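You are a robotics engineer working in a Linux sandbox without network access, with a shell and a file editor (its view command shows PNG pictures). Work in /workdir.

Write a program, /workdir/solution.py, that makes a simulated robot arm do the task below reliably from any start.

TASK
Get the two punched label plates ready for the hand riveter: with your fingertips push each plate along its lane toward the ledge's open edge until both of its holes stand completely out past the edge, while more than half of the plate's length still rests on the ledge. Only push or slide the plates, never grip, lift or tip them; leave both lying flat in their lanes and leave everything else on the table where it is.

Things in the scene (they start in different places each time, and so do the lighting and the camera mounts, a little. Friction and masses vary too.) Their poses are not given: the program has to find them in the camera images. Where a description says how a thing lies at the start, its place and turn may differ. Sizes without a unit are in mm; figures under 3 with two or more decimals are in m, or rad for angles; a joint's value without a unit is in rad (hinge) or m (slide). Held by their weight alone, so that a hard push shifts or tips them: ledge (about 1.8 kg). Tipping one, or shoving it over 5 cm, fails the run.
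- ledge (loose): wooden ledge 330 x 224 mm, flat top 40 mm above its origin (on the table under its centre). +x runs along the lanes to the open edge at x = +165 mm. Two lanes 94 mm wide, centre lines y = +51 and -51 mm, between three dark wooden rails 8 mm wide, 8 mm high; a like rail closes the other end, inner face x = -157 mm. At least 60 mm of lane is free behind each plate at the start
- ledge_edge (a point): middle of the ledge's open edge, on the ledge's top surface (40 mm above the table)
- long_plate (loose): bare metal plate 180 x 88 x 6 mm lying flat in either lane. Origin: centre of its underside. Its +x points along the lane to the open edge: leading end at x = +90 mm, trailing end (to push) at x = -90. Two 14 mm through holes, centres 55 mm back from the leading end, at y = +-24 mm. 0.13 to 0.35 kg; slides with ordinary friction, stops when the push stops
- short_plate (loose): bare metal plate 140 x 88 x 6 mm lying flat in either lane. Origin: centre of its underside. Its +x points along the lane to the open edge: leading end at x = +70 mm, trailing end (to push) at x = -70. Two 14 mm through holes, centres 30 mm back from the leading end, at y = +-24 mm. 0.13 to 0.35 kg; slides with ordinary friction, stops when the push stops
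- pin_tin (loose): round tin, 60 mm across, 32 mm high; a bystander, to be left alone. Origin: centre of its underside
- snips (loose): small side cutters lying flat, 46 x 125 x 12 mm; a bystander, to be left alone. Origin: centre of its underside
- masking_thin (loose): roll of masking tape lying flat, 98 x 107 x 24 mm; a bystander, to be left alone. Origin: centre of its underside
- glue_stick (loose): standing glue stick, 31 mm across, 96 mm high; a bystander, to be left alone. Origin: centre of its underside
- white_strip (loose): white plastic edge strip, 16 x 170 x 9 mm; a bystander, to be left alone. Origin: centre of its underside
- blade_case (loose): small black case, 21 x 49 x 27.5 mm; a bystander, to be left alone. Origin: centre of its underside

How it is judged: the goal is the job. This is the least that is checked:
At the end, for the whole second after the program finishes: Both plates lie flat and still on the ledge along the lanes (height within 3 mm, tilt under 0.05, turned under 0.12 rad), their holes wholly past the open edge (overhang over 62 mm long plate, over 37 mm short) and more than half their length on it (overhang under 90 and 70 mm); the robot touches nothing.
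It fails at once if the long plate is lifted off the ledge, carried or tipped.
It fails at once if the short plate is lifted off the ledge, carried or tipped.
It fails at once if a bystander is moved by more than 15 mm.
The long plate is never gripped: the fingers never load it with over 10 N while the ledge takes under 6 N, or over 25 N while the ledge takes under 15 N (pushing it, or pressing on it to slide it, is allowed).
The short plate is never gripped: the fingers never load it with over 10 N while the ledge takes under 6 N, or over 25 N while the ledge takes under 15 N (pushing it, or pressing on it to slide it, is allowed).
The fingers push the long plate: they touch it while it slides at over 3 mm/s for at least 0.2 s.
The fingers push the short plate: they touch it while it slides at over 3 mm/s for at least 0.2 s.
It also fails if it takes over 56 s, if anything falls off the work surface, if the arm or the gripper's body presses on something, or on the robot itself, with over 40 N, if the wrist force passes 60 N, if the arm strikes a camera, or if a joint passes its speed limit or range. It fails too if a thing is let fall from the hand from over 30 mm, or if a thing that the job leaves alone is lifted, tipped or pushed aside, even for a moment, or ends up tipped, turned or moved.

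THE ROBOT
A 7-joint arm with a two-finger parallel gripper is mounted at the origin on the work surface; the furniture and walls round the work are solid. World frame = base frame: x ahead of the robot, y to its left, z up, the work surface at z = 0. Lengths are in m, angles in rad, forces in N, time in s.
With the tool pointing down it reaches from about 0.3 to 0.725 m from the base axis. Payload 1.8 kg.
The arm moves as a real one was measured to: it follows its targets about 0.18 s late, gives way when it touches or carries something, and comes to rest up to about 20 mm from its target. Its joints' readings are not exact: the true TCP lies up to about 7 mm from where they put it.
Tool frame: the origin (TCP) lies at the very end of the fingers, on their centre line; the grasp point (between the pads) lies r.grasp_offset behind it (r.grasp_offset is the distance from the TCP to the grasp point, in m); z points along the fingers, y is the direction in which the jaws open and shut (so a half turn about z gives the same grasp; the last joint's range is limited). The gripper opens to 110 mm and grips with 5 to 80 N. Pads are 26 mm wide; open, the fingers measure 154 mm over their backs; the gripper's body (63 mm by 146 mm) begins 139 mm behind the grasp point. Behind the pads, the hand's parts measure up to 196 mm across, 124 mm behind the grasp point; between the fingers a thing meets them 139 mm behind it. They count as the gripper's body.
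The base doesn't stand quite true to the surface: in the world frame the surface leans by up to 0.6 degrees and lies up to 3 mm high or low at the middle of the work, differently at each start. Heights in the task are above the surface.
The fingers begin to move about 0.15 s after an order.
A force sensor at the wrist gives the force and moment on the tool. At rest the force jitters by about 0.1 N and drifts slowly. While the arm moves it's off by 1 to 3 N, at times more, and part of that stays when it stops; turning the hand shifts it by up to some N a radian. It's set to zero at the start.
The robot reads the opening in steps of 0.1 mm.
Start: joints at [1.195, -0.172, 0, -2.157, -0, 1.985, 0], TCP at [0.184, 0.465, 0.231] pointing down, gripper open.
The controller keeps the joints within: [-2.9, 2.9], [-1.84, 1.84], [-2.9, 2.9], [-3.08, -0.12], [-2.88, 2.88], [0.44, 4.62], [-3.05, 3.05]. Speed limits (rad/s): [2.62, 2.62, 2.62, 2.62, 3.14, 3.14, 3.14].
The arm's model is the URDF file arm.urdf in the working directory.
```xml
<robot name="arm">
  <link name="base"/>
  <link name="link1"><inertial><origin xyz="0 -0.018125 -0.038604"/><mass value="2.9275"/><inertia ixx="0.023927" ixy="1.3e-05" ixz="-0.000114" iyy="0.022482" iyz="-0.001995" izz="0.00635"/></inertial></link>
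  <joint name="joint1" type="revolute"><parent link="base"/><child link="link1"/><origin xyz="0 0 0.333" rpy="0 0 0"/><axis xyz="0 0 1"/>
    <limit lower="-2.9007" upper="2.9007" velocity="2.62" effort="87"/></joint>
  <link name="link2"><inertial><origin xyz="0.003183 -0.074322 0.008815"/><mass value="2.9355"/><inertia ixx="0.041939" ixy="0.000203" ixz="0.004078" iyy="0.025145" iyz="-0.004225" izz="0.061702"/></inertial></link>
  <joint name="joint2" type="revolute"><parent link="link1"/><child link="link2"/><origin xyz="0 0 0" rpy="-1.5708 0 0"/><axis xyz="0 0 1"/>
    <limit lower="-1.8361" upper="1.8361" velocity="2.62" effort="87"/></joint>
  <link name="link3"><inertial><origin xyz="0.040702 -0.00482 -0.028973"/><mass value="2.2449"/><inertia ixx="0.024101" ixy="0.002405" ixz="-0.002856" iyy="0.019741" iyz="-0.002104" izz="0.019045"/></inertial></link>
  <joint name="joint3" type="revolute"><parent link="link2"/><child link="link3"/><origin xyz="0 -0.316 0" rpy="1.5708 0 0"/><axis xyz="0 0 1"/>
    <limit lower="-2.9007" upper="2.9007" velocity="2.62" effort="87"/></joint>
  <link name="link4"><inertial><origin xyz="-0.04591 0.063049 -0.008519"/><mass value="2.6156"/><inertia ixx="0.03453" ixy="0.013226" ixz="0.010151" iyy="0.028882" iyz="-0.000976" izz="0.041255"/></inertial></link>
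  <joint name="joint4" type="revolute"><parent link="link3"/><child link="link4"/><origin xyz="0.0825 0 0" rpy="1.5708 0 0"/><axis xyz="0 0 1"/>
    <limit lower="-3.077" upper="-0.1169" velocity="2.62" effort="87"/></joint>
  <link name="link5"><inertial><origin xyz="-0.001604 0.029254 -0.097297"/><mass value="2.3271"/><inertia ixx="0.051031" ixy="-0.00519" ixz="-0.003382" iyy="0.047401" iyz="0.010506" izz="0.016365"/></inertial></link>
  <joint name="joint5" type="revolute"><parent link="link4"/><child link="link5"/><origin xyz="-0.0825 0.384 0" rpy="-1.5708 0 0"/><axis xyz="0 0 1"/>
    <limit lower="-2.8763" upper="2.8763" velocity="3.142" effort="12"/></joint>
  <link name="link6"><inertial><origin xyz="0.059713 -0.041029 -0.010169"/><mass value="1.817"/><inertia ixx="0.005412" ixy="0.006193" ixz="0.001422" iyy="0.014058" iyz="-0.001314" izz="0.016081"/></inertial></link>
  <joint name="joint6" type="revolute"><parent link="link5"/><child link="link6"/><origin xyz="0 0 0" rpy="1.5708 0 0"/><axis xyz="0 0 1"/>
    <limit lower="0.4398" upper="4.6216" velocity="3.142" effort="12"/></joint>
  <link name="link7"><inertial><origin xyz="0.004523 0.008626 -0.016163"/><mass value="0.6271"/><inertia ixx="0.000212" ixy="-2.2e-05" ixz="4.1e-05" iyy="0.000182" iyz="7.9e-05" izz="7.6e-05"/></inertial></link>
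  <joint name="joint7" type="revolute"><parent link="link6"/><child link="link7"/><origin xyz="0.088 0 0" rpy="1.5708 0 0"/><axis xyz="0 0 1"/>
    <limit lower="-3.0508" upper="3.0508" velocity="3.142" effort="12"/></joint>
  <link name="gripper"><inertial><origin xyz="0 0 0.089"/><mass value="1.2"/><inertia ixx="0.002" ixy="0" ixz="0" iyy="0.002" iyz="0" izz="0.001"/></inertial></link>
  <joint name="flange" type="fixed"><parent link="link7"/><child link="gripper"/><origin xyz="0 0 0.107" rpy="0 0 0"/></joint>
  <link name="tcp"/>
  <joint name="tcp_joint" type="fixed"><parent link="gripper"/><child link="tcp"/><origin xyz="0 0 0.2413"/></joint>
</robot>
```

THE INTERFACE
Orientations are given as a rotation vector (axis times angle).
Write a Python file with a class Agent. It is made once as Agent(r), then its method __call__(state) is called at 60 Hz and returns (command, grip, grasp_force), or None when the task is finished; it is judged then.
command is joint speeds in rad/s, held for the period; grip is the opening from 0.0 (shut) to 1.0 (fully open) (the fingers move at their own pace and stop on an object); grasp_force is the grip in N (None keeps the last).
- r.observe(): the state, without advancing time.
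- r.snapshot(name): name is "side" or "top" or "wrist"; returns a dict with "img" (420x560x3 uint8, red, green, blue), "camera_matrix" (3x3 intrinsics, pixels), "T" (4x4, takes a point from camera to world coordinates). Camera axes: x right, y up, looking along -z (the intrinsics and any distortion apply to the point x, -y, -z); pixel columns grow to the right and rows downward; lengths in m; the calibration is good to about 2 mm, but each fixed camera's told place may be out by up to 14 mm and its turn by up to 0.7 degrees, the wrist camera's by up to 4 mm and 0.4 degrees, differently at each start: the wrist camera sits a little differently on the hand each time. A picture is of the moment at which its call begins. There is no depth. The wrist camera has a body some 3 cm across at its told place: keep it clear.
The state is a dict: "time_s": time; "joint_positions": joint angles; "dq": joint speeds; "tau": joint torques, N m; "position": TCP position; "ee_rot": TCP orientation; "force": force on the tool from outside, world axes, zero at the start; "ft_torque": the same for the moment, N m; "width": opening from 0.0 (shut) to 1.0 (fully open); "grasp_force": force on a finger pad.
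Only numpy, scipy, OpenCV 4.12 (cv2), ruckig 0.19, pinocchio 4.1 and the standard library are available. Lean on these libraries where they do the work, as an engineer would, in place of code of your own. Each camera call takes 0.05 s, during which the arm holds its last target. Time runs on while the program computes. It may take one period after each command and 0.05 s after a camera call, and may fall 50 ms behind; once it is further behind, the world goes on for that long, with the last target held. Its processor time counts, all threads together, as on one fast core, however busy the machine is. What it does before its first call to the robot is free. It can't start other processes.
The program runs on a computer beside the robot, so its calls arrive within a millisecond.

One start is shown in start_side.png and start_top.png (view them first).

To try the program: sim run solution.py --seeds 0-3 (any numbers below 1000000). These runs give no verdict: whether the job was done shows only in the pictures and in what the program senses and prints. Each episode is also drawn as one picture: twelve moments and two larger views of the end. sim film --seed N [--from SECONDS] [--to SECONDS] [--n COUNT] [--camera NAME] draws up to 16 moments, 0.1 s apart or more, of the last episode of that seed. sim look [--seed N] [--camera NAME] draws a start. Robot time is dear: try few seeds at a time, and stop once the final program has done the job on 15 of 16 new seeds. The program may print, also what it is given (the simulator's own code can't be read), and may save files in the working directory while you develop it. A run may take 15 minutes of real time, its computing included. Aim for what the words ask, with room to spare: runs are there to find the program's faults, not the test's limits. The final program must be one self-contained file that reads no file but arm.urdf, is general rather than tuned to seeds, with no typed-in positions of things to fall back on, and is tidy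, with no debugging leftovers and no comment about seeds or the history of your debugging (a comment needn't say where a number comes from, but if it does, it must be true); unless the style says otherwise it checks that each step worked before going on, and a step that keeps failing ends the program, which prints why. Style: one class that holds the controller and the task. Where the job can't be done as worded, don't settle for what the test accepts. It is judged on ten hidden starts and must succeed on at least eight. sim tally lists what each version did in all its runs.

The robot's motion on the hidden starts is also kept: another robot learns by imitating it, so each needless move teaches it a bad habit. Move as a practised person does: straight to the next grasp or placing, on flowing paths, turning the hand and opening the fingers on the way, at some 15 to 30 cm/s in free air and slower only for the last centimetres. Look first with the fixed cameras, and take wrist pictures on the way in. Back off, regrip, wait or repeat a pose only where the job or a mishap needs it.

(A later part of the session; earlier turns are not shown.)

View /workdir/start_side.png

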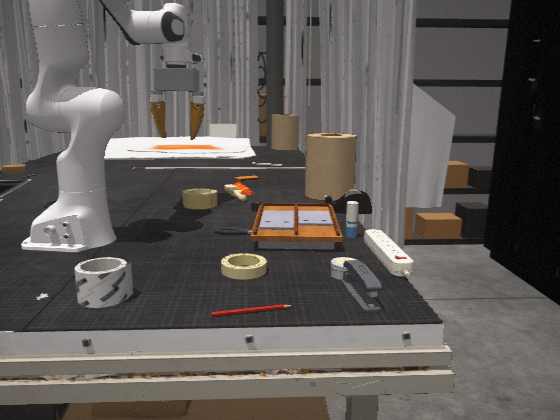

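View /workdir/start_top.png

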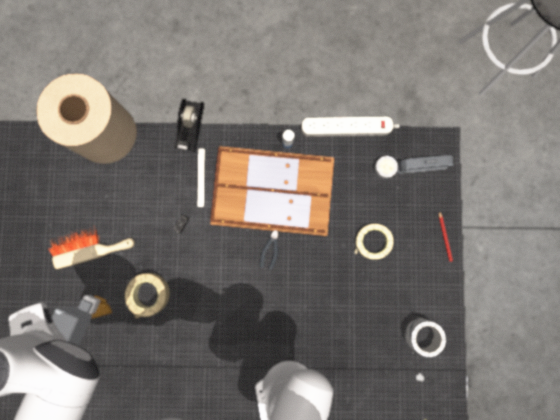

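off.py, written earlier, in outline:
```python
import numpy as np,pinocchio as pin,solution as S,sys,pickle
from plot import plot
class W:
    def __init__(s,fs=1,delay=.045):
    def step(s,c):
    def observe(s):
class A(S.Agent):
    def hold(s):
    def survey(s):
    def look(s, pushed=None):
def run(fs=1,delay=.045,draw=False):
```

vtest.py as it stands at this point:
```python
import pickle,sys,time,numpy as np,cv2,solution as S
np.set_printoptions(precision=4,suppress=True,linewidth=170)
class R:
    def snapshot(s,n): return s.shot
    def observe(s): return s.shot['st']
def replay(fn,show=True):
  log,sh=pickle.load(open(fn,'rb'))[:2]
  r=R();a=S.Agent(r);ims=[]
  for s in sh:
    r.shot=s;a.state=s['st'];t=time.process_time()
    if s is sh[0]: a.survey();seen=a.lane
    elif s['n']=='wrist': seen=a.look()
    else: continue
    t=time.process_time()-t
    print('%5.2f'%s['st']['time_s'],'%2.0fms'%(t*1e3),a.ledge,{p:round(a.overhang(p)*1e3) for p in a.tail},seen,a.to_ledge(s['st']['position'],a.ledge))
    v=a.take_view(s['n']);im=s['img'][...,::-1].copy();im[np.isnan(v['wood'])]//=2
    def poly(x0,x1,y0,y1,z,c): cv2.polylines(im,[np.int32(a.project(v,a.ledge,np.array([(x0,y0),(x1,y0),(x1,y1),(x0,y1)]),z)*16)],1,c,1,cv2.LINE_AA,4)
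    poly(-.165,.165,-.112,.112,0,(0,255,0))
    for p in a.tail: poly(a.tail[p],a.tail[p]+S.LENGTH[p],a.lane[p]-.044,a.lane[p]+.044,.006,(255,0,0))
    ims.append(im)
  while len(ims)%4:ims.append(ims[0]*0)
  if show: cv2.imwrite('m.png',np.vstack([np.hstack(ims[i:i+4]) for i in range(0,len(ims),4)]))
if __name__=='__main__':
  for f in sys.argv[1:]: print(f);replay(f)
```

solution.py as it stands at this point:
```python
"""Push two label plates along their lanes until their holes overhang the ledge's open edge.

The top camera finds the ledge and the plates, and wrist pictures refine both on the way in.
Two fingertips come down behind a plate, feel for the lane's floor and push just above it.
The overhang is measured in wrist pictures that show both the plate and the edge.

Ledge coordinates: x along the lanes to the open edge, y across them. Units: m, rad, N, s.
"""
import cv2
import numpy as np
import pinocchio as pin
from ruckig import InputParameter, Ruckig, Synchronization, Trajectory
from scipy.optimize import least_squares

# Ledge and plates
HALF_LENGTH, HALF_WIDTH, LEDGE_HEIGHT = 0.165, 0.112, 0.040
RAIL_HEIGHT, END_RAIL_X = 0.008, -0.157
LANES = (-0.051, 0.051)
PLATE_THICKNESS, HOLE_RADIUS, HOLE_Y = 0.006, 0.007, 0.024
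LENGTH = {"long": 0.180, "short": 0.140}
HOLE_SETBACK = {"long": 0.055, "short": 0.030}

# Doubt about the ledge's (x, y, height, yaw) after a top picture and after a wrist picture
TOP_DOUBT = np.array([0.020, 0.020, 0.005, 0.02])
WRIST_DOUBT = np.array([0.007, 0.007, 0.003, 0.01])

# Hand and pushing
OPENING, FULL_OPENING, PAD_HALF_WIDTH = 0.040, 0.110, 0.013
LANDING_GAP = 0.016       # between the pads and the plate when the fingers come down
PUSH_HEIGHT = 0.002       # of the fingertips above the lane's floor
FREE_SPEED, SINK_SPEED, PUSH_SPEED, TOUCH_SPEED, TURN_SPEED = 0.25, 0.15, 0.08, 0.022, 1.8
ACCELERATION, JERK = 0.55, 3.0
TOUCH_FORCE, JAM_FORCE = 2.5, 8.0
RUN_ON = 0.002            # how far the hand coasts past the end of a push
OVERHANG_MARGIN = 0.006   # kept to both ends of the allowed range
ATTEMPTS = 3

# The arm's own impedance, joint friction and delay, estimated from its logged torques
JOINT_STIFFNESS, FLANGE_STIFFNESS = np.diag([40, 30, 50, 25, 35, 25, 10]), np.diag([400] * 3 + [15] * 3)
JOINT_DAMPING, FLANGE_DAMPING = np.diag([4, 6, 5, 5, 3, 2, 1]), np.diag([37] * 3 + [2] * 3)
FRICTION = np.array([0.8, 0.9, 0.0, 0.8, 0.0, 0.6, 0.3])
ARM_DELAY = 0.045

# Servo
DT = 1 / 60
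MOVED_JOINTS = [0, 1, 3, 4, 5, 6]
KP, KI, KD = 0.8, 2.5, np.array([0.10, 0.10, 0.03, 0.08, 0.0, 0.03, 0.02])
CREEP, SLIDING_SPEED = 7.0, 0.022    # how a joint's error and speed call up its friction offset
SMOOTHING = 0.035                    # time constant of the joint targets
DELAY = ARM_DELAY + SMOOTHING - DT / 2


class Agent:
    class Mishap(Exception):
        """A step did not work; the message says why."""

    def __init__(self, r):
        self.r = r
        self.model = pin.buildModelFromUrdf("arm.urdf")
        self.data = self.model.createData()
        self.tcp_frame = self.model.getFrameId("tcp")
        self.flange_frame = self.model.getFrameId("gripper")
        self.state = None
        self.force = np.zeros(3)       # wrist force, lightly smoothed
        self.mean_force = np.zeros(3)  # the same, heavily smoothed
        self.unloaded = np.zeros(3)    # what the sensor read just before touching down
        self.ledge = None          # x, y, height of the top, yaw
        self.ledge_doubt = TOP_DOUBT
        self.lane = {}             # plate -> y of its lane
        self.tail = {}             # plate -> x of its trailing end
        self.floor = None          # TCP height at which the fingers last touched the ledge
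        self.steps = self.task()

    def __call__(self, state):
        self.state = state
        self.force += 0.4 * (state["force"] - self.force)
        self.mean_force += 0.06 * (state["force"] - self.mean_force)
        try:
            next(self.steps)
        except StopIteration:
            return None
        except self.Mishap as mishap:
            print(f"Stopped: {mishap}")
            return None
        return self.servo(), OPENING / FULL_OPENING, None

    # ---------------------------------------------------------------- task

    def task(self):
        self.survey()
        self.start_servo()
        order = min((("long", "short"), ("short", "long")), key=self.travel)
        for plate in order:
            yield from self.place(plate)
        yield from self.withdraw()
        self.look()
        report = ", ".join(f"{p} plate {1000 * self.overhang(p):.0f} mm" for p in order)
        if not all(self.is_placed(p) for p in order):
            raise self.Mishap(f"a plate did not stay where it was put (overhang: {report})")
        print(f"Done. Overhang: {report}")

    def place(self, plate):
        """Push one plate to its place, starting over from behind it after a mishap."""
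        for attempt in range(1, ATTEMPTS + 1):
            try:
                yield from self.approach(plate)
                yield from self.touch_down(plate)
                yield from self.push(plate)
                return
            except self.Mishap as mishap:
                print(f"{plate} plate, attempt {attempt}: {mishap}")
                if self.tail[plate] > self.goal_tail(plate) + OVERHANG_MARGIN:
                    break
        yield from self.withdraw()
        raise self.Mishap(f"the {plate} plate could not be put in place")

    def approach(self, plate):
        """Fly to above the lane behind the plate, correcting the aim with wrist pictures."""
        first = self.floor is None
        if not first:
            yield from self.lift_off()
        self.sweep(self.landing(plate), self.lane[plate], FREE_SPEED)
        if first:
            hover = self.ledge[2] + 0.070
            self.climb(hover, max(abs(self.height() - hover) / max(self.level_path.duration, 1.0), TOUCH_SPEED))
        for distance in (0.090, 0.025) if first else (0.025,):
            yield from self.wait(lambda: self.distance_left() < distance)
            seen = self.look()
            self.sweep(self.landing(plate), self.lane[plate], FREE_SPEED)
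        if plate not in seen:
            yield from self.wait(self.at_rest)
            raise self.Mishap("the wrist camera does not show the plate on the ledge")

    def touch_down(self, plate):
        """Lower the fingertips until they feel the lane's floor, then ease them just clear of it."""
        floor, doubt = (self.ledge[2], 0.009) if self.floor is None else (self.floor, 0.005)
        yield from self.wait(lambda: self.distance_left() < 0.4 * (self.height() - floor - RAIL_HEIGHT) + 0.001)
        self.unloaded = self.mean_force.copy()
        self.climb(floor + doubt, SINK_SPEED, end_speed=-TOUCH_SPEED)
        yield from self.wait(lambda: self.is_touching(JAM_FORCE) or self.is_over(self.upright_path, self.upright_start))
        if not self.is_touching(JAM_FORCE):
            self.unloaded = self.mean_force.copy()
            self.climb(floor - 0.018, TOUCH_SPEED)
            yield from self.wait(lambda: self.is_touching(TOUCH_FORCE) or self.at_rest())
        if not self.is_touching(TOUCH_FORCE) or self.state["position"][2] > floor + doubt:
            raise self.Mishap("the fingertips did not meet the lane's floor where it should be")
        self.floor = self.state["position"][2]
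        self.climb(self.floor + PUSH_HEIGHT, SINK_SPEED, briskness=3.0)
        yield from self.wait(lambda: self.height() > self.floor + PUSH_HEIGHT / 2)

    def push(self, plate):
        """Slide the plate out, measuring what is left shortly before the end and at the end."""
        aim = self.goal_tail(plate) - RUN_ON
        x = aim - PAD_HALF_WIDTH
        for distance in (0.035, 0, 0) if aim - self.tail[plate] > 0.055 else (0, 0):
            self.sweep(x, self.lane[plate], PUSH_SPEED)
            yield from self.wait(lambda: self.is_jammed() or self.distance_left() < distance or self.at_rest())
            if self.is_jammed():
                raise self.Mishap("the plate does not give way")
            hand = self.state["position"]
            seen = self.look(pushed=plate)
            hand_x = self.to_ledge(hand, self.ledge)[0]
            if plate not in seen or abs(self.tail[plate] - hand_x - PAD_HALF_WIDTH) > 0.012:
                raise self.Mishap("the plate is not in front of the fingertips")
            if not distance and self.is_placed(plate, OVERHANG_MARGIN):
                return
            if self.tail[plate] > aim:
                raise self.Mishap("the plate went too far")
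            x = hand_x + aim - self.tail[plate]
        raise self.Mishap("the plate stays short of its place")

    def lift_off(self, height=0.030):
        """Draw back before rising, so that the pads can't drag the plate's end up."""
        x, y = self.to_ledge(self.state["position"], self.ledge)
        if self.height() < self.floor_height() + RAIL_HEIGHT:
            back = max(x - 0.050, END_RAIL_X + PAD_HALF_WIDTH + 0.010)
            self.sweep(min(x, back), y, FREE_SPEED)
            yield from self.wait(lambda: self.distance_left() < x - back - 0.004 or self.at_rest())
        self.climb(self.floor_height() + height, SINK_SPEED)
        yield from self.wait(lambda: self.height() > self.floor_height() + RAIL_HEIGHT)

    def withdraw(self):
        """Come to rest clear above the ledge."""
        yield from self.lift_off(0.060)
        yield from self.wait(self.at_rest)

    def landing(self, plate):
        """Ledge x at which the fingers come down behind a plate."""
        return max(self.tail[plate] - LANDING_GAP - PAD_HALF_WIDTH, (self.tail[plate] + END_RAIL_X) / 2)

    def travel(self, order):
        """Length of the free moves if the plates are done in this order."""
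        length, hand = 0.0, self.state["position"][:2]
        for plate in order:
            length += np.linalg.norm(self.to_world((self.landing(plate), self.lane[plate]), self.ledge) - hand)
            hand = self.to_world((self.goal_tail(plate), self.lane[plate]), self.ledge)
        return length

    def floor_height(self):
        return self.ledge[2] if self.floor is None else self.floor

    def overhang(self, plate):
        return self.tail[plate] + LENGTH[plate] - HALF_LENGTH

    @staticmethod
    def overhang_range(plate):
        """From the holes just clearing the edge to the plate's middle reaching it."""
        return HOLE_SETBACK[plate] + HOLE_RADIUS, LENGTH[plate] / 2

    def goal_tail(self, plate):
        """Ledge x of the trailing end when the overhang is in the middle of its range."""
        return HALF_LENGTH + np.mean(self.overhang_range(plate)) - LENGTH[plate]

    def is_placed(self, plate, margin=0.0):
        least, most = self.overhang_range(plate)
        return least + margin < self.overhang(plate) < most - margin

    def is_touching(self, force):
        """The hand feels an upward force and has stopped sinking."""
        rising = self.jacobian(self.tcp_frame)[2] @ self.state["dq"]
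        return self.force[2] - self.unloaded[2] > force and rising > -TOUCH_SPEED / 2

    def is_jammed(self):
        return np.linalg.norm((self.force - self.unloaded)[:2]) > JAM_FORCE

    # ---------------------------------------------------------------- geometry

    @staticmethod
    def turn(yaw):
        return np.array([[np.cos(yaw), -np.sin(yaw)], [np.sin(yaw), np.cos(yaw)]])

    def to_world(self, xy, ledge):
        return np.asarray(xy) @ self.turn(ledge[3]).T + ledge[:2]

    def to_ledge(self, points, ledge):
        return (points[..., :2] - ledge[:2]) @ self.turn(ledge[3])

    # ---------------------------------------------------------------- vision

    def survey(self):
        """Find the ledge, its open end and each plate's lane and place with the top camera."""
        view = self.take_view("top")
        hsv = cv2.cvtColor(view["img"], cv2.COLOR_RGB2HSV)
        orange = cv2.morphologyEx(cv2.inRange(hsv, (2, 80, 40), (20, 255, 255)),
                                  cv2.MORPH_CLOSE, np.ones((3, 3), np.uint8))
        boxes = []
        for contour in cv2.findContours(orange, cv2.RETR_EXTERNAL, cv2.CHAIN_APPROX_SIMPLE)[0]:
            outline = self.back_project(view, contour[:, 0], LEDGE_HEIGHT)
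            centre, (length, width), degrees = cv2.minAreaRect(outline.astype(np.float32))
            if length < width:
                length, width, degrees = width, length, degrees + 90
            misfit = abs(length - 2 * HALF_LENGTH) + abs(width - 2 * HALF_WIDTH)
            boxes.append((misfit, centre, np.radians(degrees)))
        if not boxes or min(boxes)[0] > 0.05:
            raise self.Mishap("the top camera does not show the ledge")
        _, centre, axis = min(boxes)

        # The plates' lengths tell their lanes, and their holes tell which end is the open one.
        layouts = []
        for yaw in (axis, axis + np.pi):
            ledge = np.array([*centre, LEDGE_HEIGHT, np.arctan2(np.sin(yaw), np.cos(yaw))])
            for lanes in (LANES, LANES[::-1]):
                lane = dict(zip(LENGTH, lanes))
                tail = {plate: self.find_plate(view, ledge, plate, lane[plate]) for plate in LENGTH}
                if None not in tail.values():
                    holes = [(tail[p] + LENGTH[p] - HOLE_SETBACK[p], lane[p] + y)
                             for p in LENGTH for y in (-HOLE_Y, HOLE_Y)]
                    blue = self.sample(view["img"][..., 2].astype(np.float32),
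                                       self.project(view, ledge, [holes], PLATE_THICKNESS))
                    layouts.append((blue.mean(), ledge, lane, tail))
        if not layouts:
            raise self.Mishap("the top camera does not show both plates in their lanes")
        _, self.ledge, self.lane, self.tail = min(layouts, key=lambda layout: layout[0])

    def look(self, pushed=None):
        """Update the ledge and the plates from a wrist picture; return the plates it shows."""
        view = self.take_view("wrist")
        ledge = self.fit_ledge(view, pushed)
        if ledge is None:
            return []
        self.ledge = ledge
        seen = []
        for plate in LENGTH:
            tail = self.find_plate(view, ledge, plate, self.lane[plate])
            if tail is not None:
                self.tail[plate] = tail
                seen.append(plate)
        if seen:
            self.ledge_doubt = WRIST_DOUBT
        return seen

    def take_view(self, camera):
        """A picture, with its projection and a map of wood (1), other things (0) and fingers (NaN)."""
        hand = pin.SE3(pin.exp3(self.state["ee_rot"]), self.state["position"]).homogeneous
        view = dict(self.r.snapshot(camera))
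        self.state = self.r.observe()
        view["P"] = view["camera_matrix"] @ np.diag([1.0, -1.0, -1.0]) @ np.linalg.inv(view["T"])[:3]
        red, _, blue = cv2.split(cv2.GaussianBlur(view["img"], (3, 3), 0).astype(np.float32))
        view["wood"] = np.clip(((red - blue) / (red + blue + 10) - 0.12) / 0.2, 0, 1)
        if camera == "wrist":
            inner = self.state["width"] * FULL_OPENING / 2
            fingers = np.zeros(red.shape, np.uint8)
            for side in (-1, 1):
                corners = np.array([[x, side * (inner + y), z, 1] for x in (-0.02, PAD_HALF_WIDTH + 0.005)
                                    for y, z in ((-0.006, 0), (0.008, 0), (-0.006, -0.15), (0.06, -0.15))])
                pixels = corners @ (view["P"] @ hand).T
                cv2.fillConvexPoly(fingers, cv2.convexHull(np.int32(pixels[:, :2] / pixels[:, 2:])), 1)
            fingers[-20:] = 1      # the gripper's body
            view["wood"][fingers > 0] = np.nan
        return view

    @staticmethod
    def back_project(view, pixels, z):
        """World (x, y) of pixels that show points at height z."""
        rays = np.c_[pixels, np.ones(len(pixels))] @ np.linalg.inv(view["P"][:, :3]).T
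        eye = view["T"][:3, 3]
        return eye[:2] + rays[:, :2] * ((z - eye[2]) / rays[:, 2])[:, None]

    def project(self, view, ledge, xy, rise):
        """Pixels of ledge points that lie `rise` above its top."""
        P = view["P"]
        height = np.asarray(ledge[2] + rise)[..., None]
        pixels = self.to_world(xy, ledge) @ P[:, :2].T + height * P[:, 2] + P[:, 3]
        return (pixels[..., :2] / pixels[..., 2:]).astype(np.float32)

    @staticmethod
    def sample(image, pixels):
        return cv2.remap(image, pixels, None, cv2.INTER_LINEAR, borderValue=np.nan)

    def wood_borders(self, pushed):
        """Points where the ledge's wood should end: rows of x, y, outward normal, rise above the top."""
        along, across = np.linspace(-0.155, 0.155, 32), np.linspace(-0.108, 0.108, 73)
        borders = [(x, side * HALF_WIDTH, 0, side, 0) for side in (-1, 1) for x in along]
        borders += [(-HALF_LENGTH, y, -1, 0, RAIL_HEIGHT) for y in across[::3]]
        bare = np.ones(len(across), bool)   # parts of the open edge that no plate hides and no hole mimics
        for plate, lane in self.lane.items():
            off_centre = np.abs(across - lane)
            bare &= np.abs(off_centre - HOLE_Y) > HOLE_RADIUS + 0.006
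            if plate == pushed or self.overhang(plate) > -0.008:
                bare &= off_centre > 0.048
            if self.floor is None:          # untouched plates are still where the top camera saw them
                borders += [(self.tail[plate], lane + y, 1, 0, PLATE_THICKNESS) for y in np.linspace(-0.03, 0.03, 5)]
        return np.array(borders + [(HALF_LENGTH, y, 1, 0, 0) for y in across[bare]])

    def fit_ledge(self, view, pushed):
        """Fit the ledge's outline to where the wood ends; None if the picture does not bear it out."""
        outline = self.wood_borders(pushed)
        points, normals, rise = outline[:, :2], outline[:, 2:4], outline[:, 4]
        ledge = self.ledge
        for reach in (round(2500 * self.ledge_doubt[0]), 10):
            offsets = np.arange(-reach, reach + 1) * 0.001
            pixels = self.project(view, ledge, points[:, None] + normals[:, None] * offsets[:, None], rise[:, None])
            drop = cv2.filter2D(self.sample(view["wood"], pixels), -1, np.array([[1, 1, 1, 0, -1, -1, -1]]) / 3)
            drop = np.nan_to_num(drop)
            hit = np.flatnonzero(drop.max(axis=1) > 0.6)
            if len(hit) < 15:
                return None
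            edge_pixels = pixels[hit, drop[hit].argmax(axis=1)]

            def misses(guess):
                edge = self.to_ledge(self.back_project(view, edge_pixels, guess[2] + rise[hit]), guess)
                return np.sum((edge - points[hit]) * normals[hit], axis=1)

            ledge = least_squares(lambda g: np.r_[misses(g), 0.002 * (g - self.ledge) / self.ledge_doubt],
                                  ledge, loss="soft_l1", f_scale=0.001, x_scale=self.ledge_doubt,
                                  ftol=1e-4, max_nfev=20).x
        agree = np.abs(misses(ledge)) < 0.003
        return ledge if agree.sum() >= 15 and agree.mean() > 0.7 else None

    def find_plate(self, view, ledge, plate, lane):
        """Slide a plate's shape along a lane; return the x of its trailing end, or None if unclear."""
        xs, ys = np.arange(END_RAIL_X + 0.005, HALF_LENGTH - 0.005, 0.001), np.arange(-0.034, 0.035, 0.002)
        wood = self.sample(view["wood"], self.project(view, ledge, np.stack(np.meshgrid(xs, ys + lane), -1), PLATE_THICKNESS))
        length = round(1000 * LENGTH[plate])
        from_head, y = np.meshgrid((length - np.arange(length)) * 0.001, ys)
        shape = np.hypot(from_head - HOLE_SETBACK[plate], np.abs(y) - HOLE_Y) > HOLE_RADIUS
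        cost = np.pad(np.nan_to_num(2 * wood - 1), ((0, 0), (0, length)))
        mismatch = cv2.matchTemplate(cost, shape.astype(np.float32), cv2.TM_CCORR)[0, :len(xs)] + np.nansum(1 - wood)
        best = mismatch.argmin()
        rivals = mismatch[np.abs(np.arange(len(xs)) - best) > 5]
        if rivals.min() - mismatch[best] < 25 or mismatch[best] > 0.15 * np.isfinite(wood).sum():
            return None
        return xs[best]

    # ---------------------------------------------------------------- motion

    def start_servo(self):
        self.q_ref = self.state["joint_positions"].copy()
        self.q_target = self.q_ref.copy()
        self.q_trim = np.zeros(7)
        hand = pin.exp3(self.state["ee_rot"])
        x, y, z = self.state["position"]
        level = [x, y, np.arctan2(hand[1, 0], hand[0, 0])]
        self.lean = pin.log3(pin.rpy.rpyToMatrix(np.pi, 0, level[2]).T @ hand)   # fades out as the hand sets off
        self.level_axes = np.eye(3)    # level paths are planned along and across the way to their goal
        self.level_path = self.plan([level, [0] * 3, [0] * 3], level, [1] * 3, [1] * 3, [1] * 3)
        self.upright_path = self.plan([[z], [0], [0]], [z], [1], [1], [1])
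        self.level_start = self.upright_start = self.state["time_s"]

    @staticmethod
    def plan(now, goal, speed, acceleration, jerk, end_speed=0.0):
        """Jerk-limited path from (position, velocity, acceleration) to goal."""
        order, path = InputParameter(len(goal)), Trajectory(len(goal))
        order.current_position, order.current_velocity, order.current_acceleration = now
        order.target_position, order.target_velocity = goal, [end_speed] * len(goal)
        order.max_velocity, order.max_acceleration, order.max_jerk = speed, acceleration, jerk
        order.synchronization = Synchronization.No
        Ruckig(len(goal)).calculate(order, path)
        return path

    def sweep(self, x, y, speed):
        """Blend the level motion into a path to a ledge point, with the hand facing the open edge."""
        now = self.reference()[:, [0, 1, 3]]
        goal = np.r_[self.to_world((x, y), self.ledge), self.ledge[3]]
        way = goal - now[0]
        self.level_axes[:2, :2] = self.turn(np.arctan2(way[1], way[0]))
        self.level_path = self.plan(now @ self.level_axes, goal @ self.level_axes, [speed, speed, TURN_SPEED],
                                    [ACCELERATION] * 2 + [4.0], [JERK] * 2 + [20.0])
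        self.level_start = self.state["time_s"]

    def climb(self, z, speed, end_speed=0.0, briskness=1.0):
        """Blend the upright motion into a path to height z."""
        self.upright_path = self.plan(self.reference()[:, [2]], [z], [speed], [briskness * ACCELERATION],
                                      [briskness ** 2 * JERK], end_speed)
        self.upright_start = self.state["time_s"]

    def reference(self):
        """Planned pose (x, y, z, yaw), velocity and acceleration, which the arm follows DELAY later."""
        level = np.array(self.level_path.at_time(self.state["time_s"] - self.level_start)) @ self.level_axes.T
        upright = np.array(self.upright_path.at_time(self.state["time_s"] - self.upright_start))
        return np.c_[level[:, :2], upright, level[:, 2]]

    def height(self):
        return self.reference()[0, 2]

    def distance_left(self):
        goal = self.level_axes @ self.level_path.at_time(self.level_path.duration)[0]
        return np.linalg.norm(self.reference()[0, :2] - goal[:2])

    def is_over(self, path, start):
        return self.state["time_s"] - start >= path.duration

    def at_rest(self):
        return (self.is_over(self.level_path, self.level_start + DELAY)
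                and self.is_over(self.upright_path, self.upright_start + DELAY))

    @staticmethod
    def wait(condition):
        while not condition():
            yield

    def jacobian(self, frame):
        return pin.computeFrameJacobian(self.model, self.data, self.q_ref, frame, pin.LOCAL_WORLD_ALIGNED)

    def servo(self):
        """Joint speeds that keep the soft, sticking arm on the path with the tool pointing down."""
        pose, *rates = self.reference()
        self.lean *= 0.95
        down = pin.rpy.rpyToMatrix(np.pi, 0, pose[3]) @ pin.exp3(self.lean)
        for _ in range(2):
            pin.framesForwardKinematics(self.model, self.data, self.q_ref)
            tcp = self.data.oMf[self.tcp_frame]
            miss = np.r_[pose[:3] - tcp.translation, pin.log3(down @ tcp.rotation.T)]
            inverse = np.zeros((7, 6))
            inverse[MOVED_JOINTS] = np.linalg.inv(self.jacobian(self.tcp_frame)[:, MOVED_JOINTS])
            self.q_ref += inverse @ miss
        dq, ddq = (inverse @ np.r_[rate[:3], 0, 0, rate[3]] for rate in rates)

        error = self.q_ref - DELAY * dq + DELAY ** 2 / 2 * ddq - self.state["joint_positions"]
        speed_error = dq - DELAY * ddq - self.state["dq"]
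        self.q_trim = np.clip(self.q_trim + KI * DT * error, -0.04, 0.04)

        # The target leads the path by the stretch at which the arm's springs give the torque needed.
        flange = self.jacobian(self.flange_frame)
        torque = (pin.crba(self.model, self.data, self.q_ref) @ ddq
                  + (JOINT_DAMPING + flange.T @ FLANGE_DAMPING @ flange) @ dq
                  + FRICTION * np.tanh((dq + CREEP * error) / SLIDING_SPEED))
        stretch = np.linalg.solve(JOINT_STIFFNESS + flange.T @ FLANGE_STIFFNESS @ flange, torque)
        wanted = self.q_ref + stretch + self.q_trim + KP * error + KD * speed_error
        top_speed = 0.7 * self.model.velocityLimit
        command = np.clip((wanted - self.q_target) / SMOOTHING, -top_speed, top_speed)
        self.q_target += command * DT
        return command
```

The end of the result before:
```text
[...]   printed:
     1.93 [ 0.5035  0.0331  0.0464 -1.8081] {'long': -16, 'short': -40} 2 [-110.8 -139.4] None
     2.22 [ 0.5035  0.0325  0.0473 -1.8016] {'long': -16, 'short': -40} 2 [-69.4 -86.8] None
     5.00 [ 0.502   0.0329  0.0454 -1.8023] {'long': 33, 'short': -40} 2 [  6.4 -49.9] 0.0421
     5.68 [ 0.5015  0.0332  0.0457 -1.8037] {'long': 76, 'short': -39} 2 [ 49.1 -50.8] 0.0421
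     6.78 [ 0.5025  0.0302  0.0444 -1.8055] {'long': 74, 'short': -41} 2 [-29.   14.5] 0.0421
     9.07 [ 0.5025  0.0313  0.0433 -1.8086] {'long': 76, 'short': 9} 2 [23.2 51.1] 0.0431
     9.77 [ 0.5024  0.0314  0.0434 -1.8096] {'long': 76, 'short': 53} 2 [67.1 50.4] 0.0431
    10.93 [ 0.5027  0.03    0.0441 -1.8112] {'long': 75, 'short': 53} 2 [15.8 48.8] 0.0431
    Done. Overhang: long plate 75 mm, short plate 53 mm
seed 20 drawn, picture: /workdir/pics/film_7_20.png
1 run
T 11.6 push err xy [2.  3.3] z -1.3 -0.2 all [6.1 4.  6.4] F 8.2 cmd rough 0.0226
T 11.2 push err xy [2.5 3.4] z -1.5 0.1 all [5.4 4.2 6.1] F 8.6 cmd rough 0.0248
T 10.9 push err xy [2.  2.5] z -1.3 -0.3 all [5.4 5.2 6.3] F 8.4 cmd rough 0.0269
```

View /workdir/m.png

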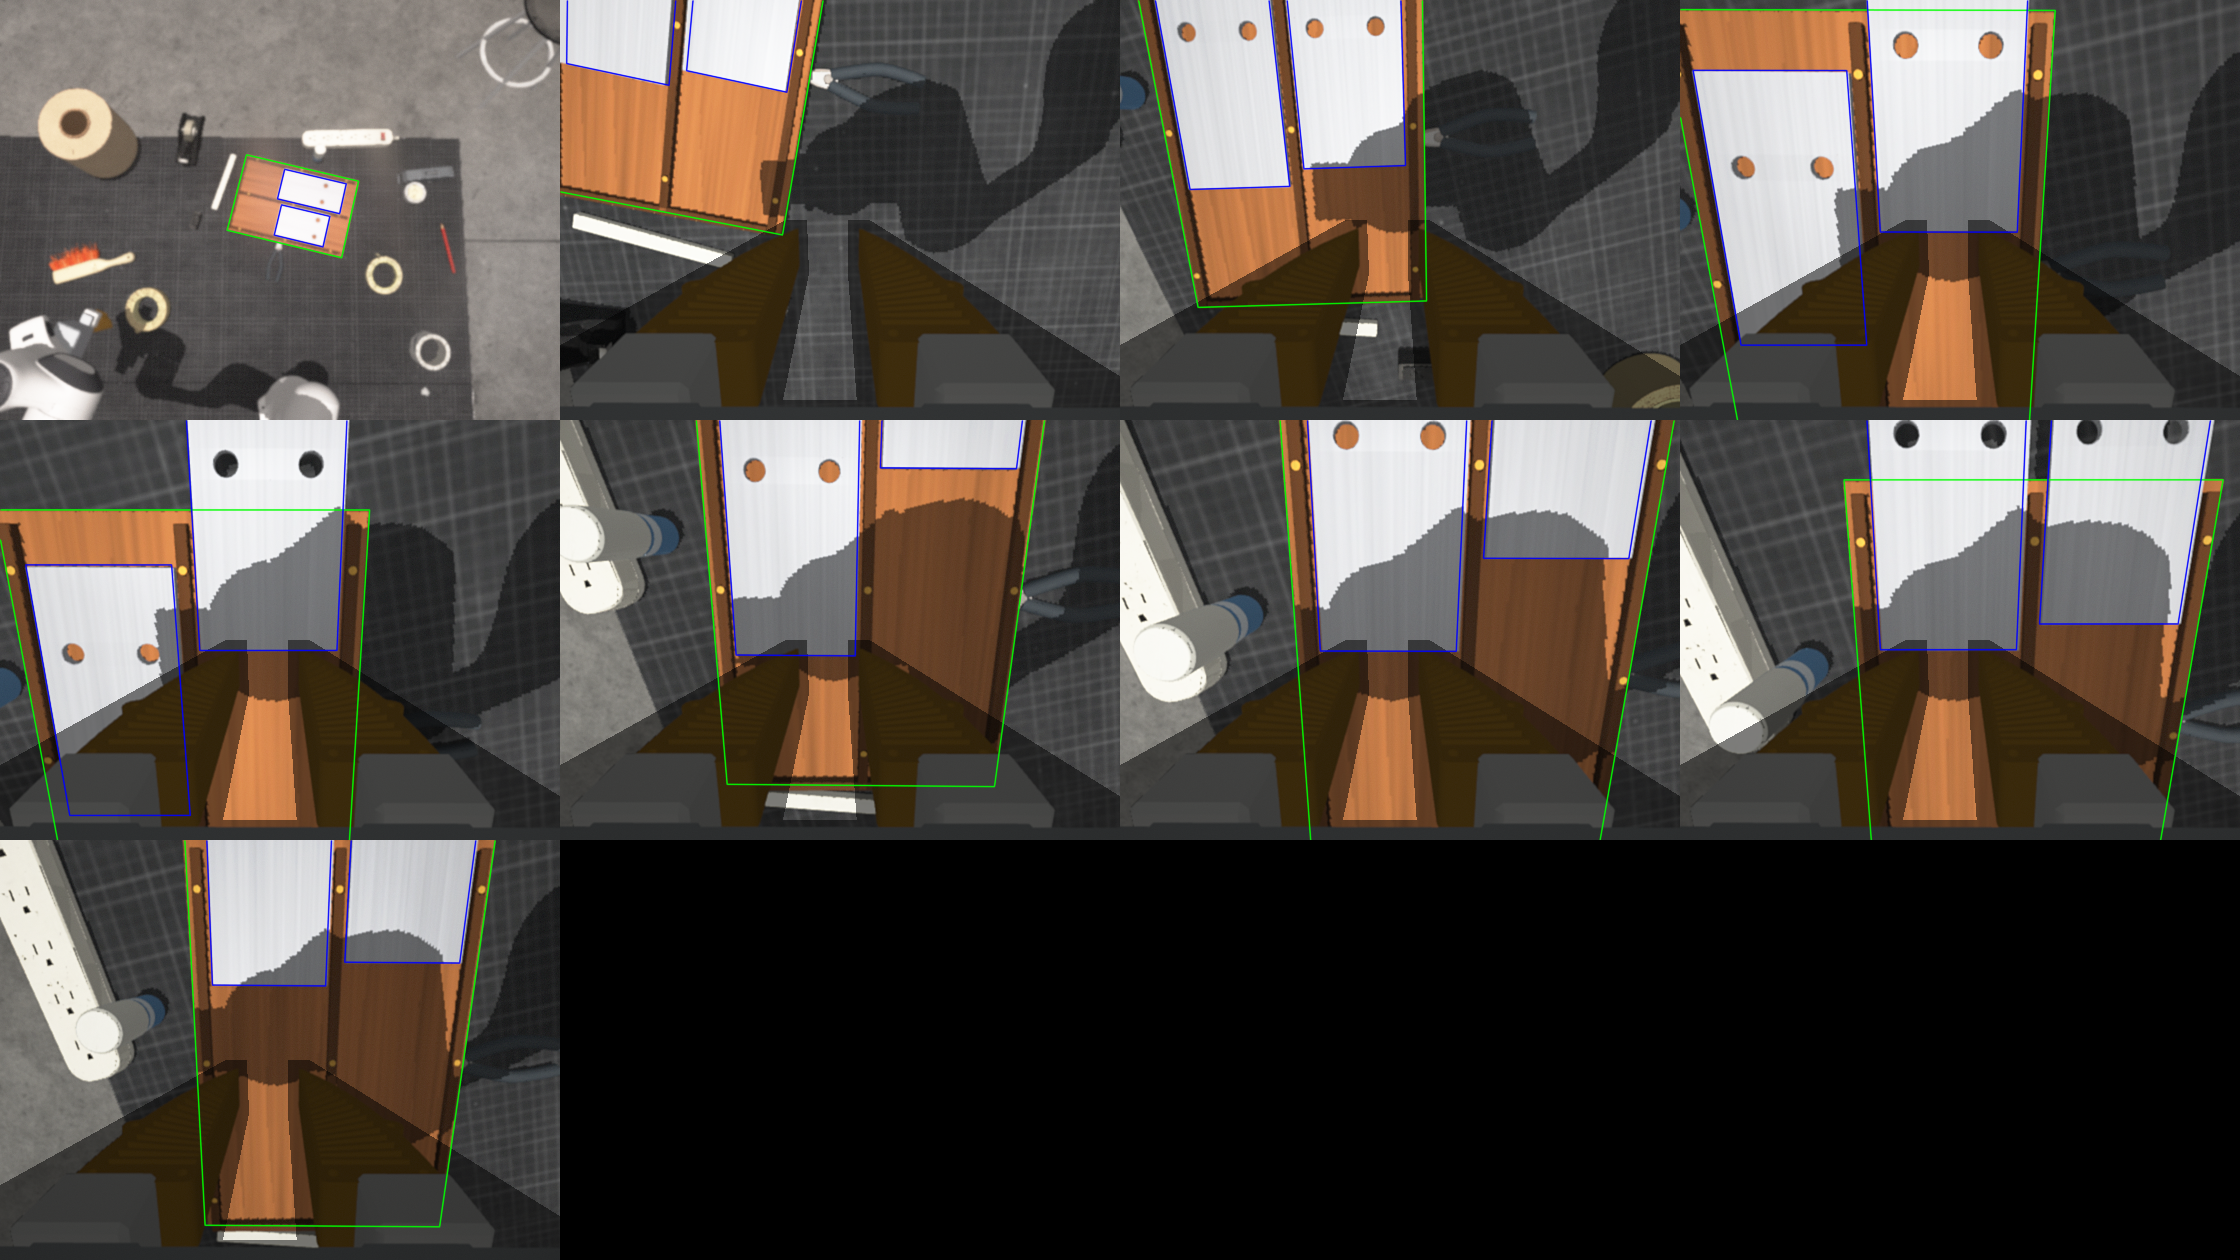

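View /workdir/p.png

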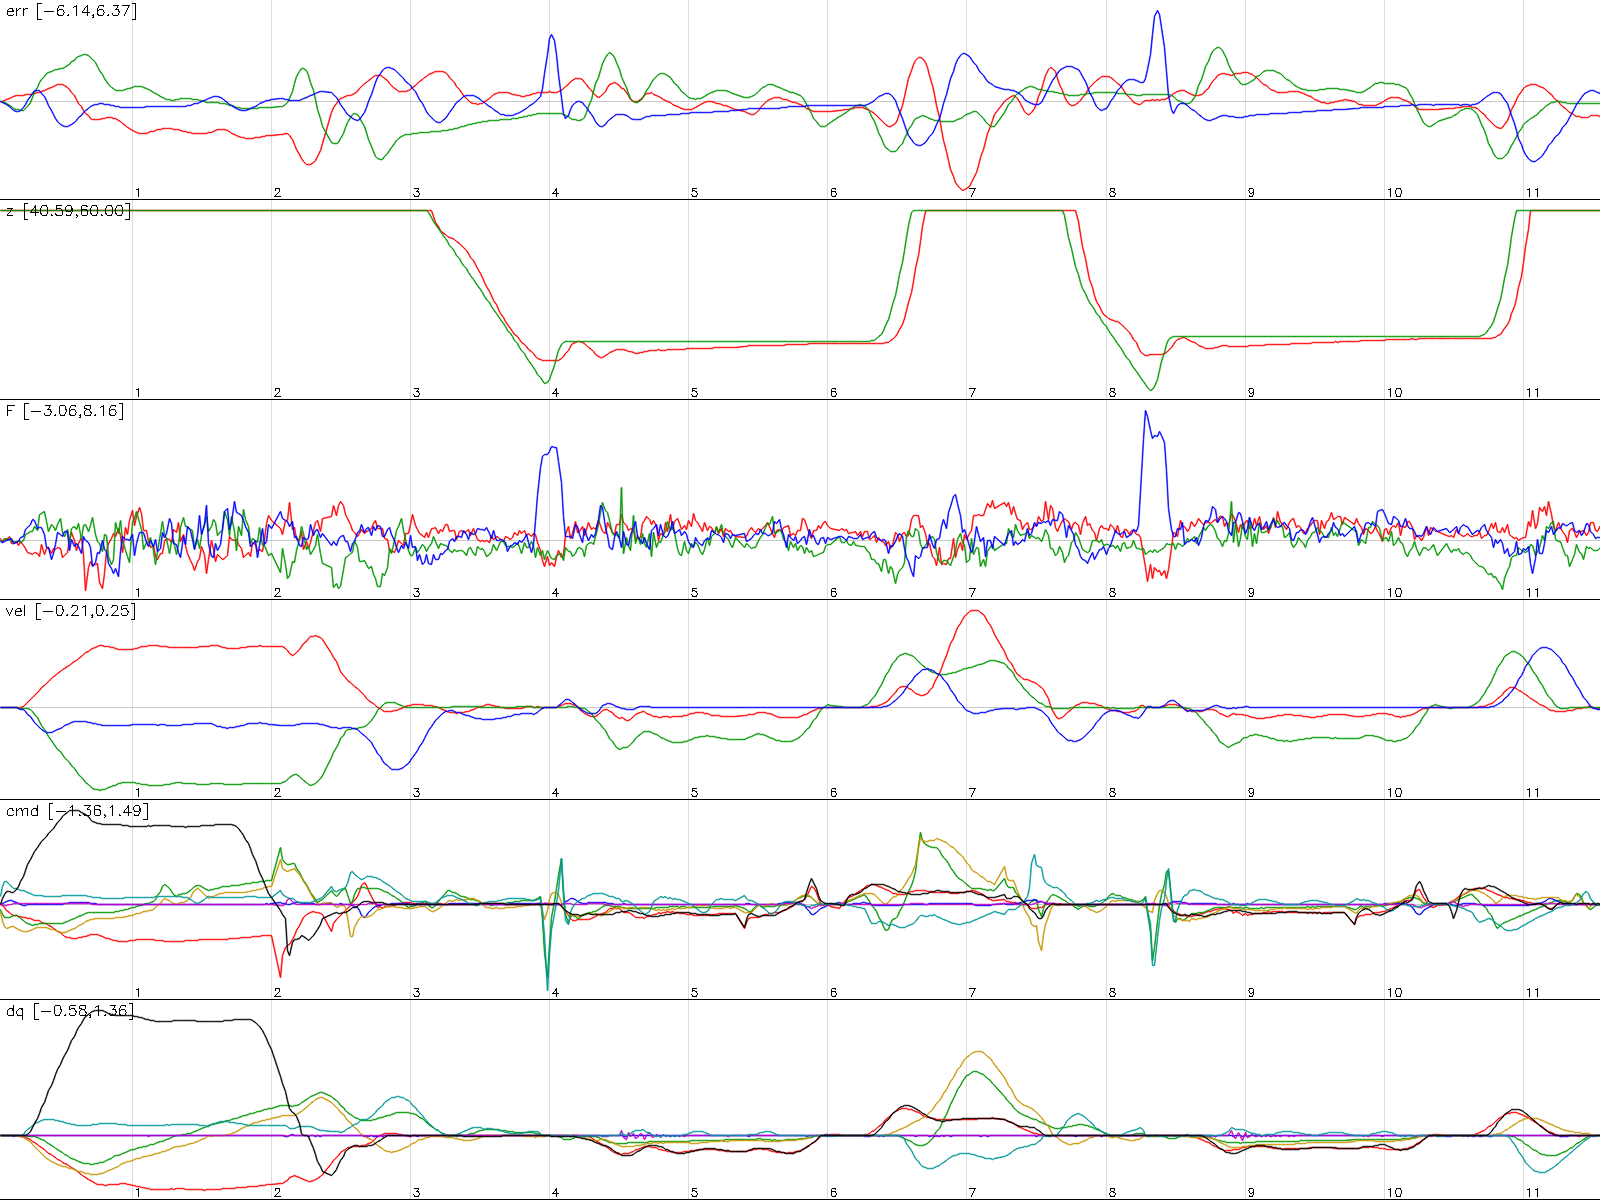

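```bash
cd /workdir; python - <<'E'
s=open('solution.py').read()
def between(a,b,new):
    global s
    i=s.index(a);j=s.index(b,i) if b else len(s)
    s=s[:i]+new+s[j:]
def rep(a,b):
    global s
    assert s.count(a)==1,a
    s=s.replace(a,b)
between("        # The plates' lengths tell","    def look(",'''        # Of the two ways round, the right one has holes (wood, little blue) where the plates' holes belong.
        layouts = []
        for yaw in (axis, axis + np.pi):
            ledge = np.array([*centre, LEDGE_HEIGHT, np.arctan2(np.sin(yaw), np.cos(yaw))])
            lane, tail = self.assign_lanes(view, ledge)
            if lane:
                holes = [(tail[p] + LENGTH[p] - HOLE_SETBACK[p], lane[p] + y)
                         for p in LENGTH for y in (-HOLE_Y, HOLE_Y)]
                blue = self.sample(view["img"][..., 2].astype(np.float32),
                                   self.project(view, ledge, [holes], PLATE_THICKNESS))
                layouts.append((blue.mean(), ledge, lane, tail))
        if not layouts:
            raise self.Mishap("the top camera does not show both plates in their lanes")
        _, self.ledge, self.lane, self.tail = min(layouts, key=lambda layout: layout[0])

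    def assign_lanes(self, view, ledge):
        """Each plate's lane and trailing end, by which length fits where; empty if they are not found."""
        best = np.inf, {}, {}
        for lanes in (LANES, LANES[::-1]):
            tails, mismatches = zip(*(self.find_plate(view, ledge, p, y) for p, y in zip(LENGTH, lanes)))
            if sum(mismatches) < best[0]:
                best = sum(mismatches), dict(zip(LENGTH, lanes)), dict(zip(LENGTH, tails))
        return best[1:]

''')
rep("tail = self.find_plate(view, ledge, plate, self.lane[plate])","tail, _ = self.find_plate(view, ledge, plate, self.lane[plate])")
rep("            return None\n        return xs[best]","            return None, np.inf\n        return xs[best], mismatch[best]")
rep("along a lane; return the x of its trailing end, or None if unclear","along a lane: x of its trailing end (None if unclear) and the mismatch")
rep("        borders += [(-HALF_LENGTH, y, -1, 0, RAIL_HEIGHT) for y in across[::3]]\n","")
rep("briskness=3.0","briskness=1.8")
between("        if not first:\n","        if plate not in seen:",'''        if first:
            # Pace the flight so that the hand's turn and descent end with it.
            pose = self.reference()[0]
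            way = np.linalg.norm(self.to_world((self.landing(plate), self.lane[plate]), self.ledge) - pose[:2])
            duration = max(way / FREE_SPEED, abs(self.ledge[3] - pose[3]) / TURN_SPEED, 0.5)
            speed, hover = max(way / duration, PUSH_SPEED), self.ledge[2] + 0.070
            self.climb(hover, max(abs(pose[2] - hover) / (duration + 0.6), TOUCH_SPEED))
        else:
            speed = FREE_SPEED
            yield from self.lift_off(back=0.050, height=0.030)
        self.sweep(self.landing(plate), self.lane[plate], speed)
        for distance in (0.090, 0.025) if first else (0.025,):
            yield from self.wait(lambda: self.distance_left() < distance)
            seen = self.look()
            self.sweep(self.landing(plate), self.lane[plate], speed)
''')
between("    def lift_off(","    def landing(",'''    def lift_off(self, back, height):
        """Draw back before rising, so that the pads can't drag the plate's end up."""
        x, y = self.to_ledge(self.state["position"], self.ledge)
        clear = self.floor_height() + RAIL_HEIGHT
        if self.height() < clear:
            back = np.clip(x - END_RAIL_X - PAD_HALF_WIDTH - 0.010, 0, back)
            self.sweep(x - back, y, FREE_SPEED)
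            yield from self.wait(lambda: self.distance_left() < back - 0.004 or self.at_rest())
        self.climb(self.floor_height() + height, SINK_SPEED)
        yield from self.wait(lambda: self.height() > clear)

    def withdraw(self):
        """Come to rest clear above the ledge."""
        yield from self.lift_off(back=0.025, height=0.055)
        yield from self.wait(self.at_rest)

''')
open('solution.py','w').write(s)
E
python - <<'E'
import pickle,glob,cv2,numpy as np,solution as S,vtest
sh=pickle.load(open('data/run_a1.pkl','rb'))[1][0];ims=[]
for n in range(10,46):
    r=vtest.R();r.shot=dict(sh,img=cv2.imread(f'looks/{n}.png')[...,::-1].copy());a=S.Agent(r);a.state=sh['st'];a.survey()
    print(n,a.ledge[3].round(2),a.lane['long'],end=' | ')
E
echo; sed -i "s/elif s\['n'\]=='wrist': seen=a.look()/elif s['n']=='wrist':\n      L=[l for l in log if l['time_s']<s['st']['time_s']+.01];l=L[-1] if L else {};a.floor=l.get('floor')\n      y=a.to_ledge(s['st']['position'],a.ledge)[1];seen=a.look(min(a.lane,key=lambda p:abs(a.lane[p]-y)) if l.get('tag')=='push' else None)/" vtest.py
python vtest.py data/r1*.pkl | cut -c1-100; OMP_NUM_THREADS=1 python -c "
import off
off.report(off.run())"
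```

```text
10 -1.41 -0.051 | 11 -1.81 -0.051 | 12 -1.82 -0.051 | 13 -1.82 0.051 | 14 -1.41 -0.051 | 15 -1.81 0.051 | 16 -1.52 -0.051 | 17 -1.79 0.051 | 18 -1.82 -0.051 | 19 -1.79 0.051 | 20 -1.81 -0.051 | 21 -1.75 -0.051 | 22 -1.46 -0.051 | 23 -1.81 -0.051 | 24 -1.44 0.051 | 25 -1.57 0.051 | 26 -1.44 -0.051 | 27 -1.79 -0.051 | 28 -1.8 -0.051 | 29 -1.81 -0.051 | 30 -1.52 -0.051 | 31 -1.82 0.051 | 32 -1.82 0.051 | 33 -1.7 -0.051 | 34 -1.49 0.051 | 35 -1.37 0.051 | 36 -1.58 0.051 | 37 -1.78 -0.051 | 38 -1.35 -0.051 | 39 -1.81 -0.051 | 40 -1.51 0.051 | 41 -1.82 0.051 | 42 -1.71 0.051 | 43 -1.78 -0.051 | 44 -1.61 -0.051 | 45 -1.48 -0.051 | 
data/r1799219648243371732.pkl
 0.00 26ms [ 0.5584  0.0602  0.04   -1.4393] {'long': -68, 'short': -86} {'long': -0.051, 'short': 0
 1.75 17ms [ 0.5765  0.0461  0.0458 -1.4316] {'long': -68, 'short': -86} ['long'] [-0.2108 -0.132 ]
 2.12 14ms [ 0.5773  0.0433  0.0451 -1.4318] {'long': -68, 'short': -85} ['long', 'short'] [-0.1422 
 5.47 14ms [ 0.5755  0.0431  0.0424 -1.4304] {'long': 35, 'short': -85} ['long', 'short'] [ 0.01   -
 6.17 14ms [ 0.5747  0.042   0.0423 -1.4307] {'long': 79, 'short': -85} ['long', 'short'] [ 0.0536 -
 7.35 12ms [ 0.5765  0.0422  0.0431 -1.4333] {'long': 79, 'short': -85} ['long', 'short'] [-0.0615  
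10.30 13ms [ 0.5759  0.0415  0.0424 -1.4345] {'long': 80, 'short': 12} ['long', 'short'] [0.0266 0.0
10.98 12ms [ 0.5755  0.0412  0.0421 -1.4341] {'long': 80, 'short': 55} ['long', 'short'] [0.0693 0.0
12.15 13ms [ 0.5764  0.0404  0.0436 -1.4373] {'long': 80, 'short': 55} ['long', 'short'] [0.018 0.05
data/r1799219858209562715.pkl
 0.00 21ms [ 0.532   0.004   0.04   -1.8019] {'long': -33, 'short': -58} {'long': 0.051, 'short': -0
 2.02 13ms [ 0.5491 -0.0048  0.0402 -1.8035] {'long': -33, 'short': -57} ['long', 'short'] [-0.13  -
 2.38 13ms [ 0.5488 -0.0044  0.0491 -1.8009] {'long': -32, 'short': -57} ['long', 'short'] [-0.0771 
 5.35 11ms [ 0.5476 -0.0051  0.0484 -1.8019] {'long': -33, 'short': 11} ['long', 'short'] [ 0.0219 -
 6.03 10ms [ 0.5471 -0.005   0.0485 -1.8006] {'long': -32, 'short': 54} ['long', 'short'] [ 0.0648 -
 7.22 12ms [ 0.5487 -0.0054  0.0477 -1.8041] {'long': -33, 'short': 54} ['long', 'short'] [-0.0489  
 9.73 11ms [ 0.5484 -0.0053  0.0473 -1.8084] {'long': 36, 'short': 55} ['long', 'short'] [0.0075 0.0
10.40 12ms [ 0.5478 -0.0067  0.0476 -1.807 ] {'long': 76, 'short': 53} ['long', 'short'] [0.0474 0.0
11.57 11ms [ 0.5482 -0.0068  0.048  -1.8088] {'long': 77, 'short': 54} ['long', 'short'] [-0.0024  0
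data/r1799219875192995283.pkl
 0.00 19ms [ 0.4754  0.1954  0.04   -1.7931] {'long': -45, 'short': -96} {'long': -0.051, 'short': 0
 1.27 14ms [ 0.4881  0.1784  0.0401 -1.8033] {'long': -43, 'short': -96} ['long'] [-0.1372 -0.17  ]
 1.65 13ms [ 0.4888  0.1767  0.0469 -1.8038] {'long': -44, 'short': -95} ['long', 'short'] [-0.1021 
 4.63 13ms [ 0.4855  0.1773  0.0439 -1.8006] {'long': 36, 'short': -95} ['long', 'short'] [ 0.0066 -
 5.30 12ms [ 0.4848  0.1762  0.0438 -1.8023] {'long': 76, 'short': -95} ['long', 'short'] [ 0.0463 -
 6.47 11ms [ 0.4864  0.1758  0.0432 -1.8044] {'long': 77, 'short': -95} ['long', 'short'] [-0.0699  
 9.43 12ms [ 0.4854  0.1739  0.0422 -1.8056] {'long': 75, 'short': 12} ['long', 'short'] [0.0232 0.0
10.10 12ms [ 0.4853  0.1743  0.0419 -1.8045] {'long': 76, 'short': 54} ['long', 'short'] [0.065  0.0
11.27 13ms [ 0.4856  0.1726  0.0427 -1.8063] {'long': 75, 'short': 54} ['long', 'short'] [0.0135 0.0
data/r1799219893359567703.pkl
 0.00 19ms [ 0.4948  0.0215  0.04   -1.8029] {'long': -14, 'short': -39} {'long': -0.051, 'short': 0
 1.88 13ms [ 0.5038  0.0353  0.0477 -1.808 ] {'long': -13, 'short': -38} ['long', 'short'] [-0.1085 
 2.17 10ms [ 0.5038  0.0353  0.048  -1.8032] {'long': -13, 'short': -37} ['long', 'short'] [-0.0665 
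 4.95 11ms [ 0.5025  0.0356  0.0458 -1.803 ] {'long': 36, 'short': -37} ['long', 'short'] [ 0.0091 -
 5.63 12ms [ 0.5019  0.033   0.0455 -1.8038] {'long': 76, 'short': -39} ['long', 'short'] [ 0.049  -
 6.73 11ms [ 0.5031  0.0328  0.0446 -1.8046] {'long': 76, 'short': -39} ['long', 'short'] [-0.0264  
 9.02 11ms [ 0.5024  0.0311  0.0433 -1.8081] {'long': 75, 'short': 9} ['long', 'short'] [0.023  0.05
 9.72 10ms [ 0.5022  0.0316  0.0434 -1.8076] {'long': 76, 'short': 53} ['long', 'short'] [0.0673 0.0
10.88 11ms [ 0.5026  0.03    0.0439 -1.8097] {'long': 75, 'short': 53} ['long', 'short'] [0.0158 0.0
Done. Overhang: long plate 76 mm, short plate 53 mm
T 12.2 push err xy [1.6 1. ] z -1.3 0.9 all [3.2 2.6 4.9] F 8.1 cmd rough 0.015
```

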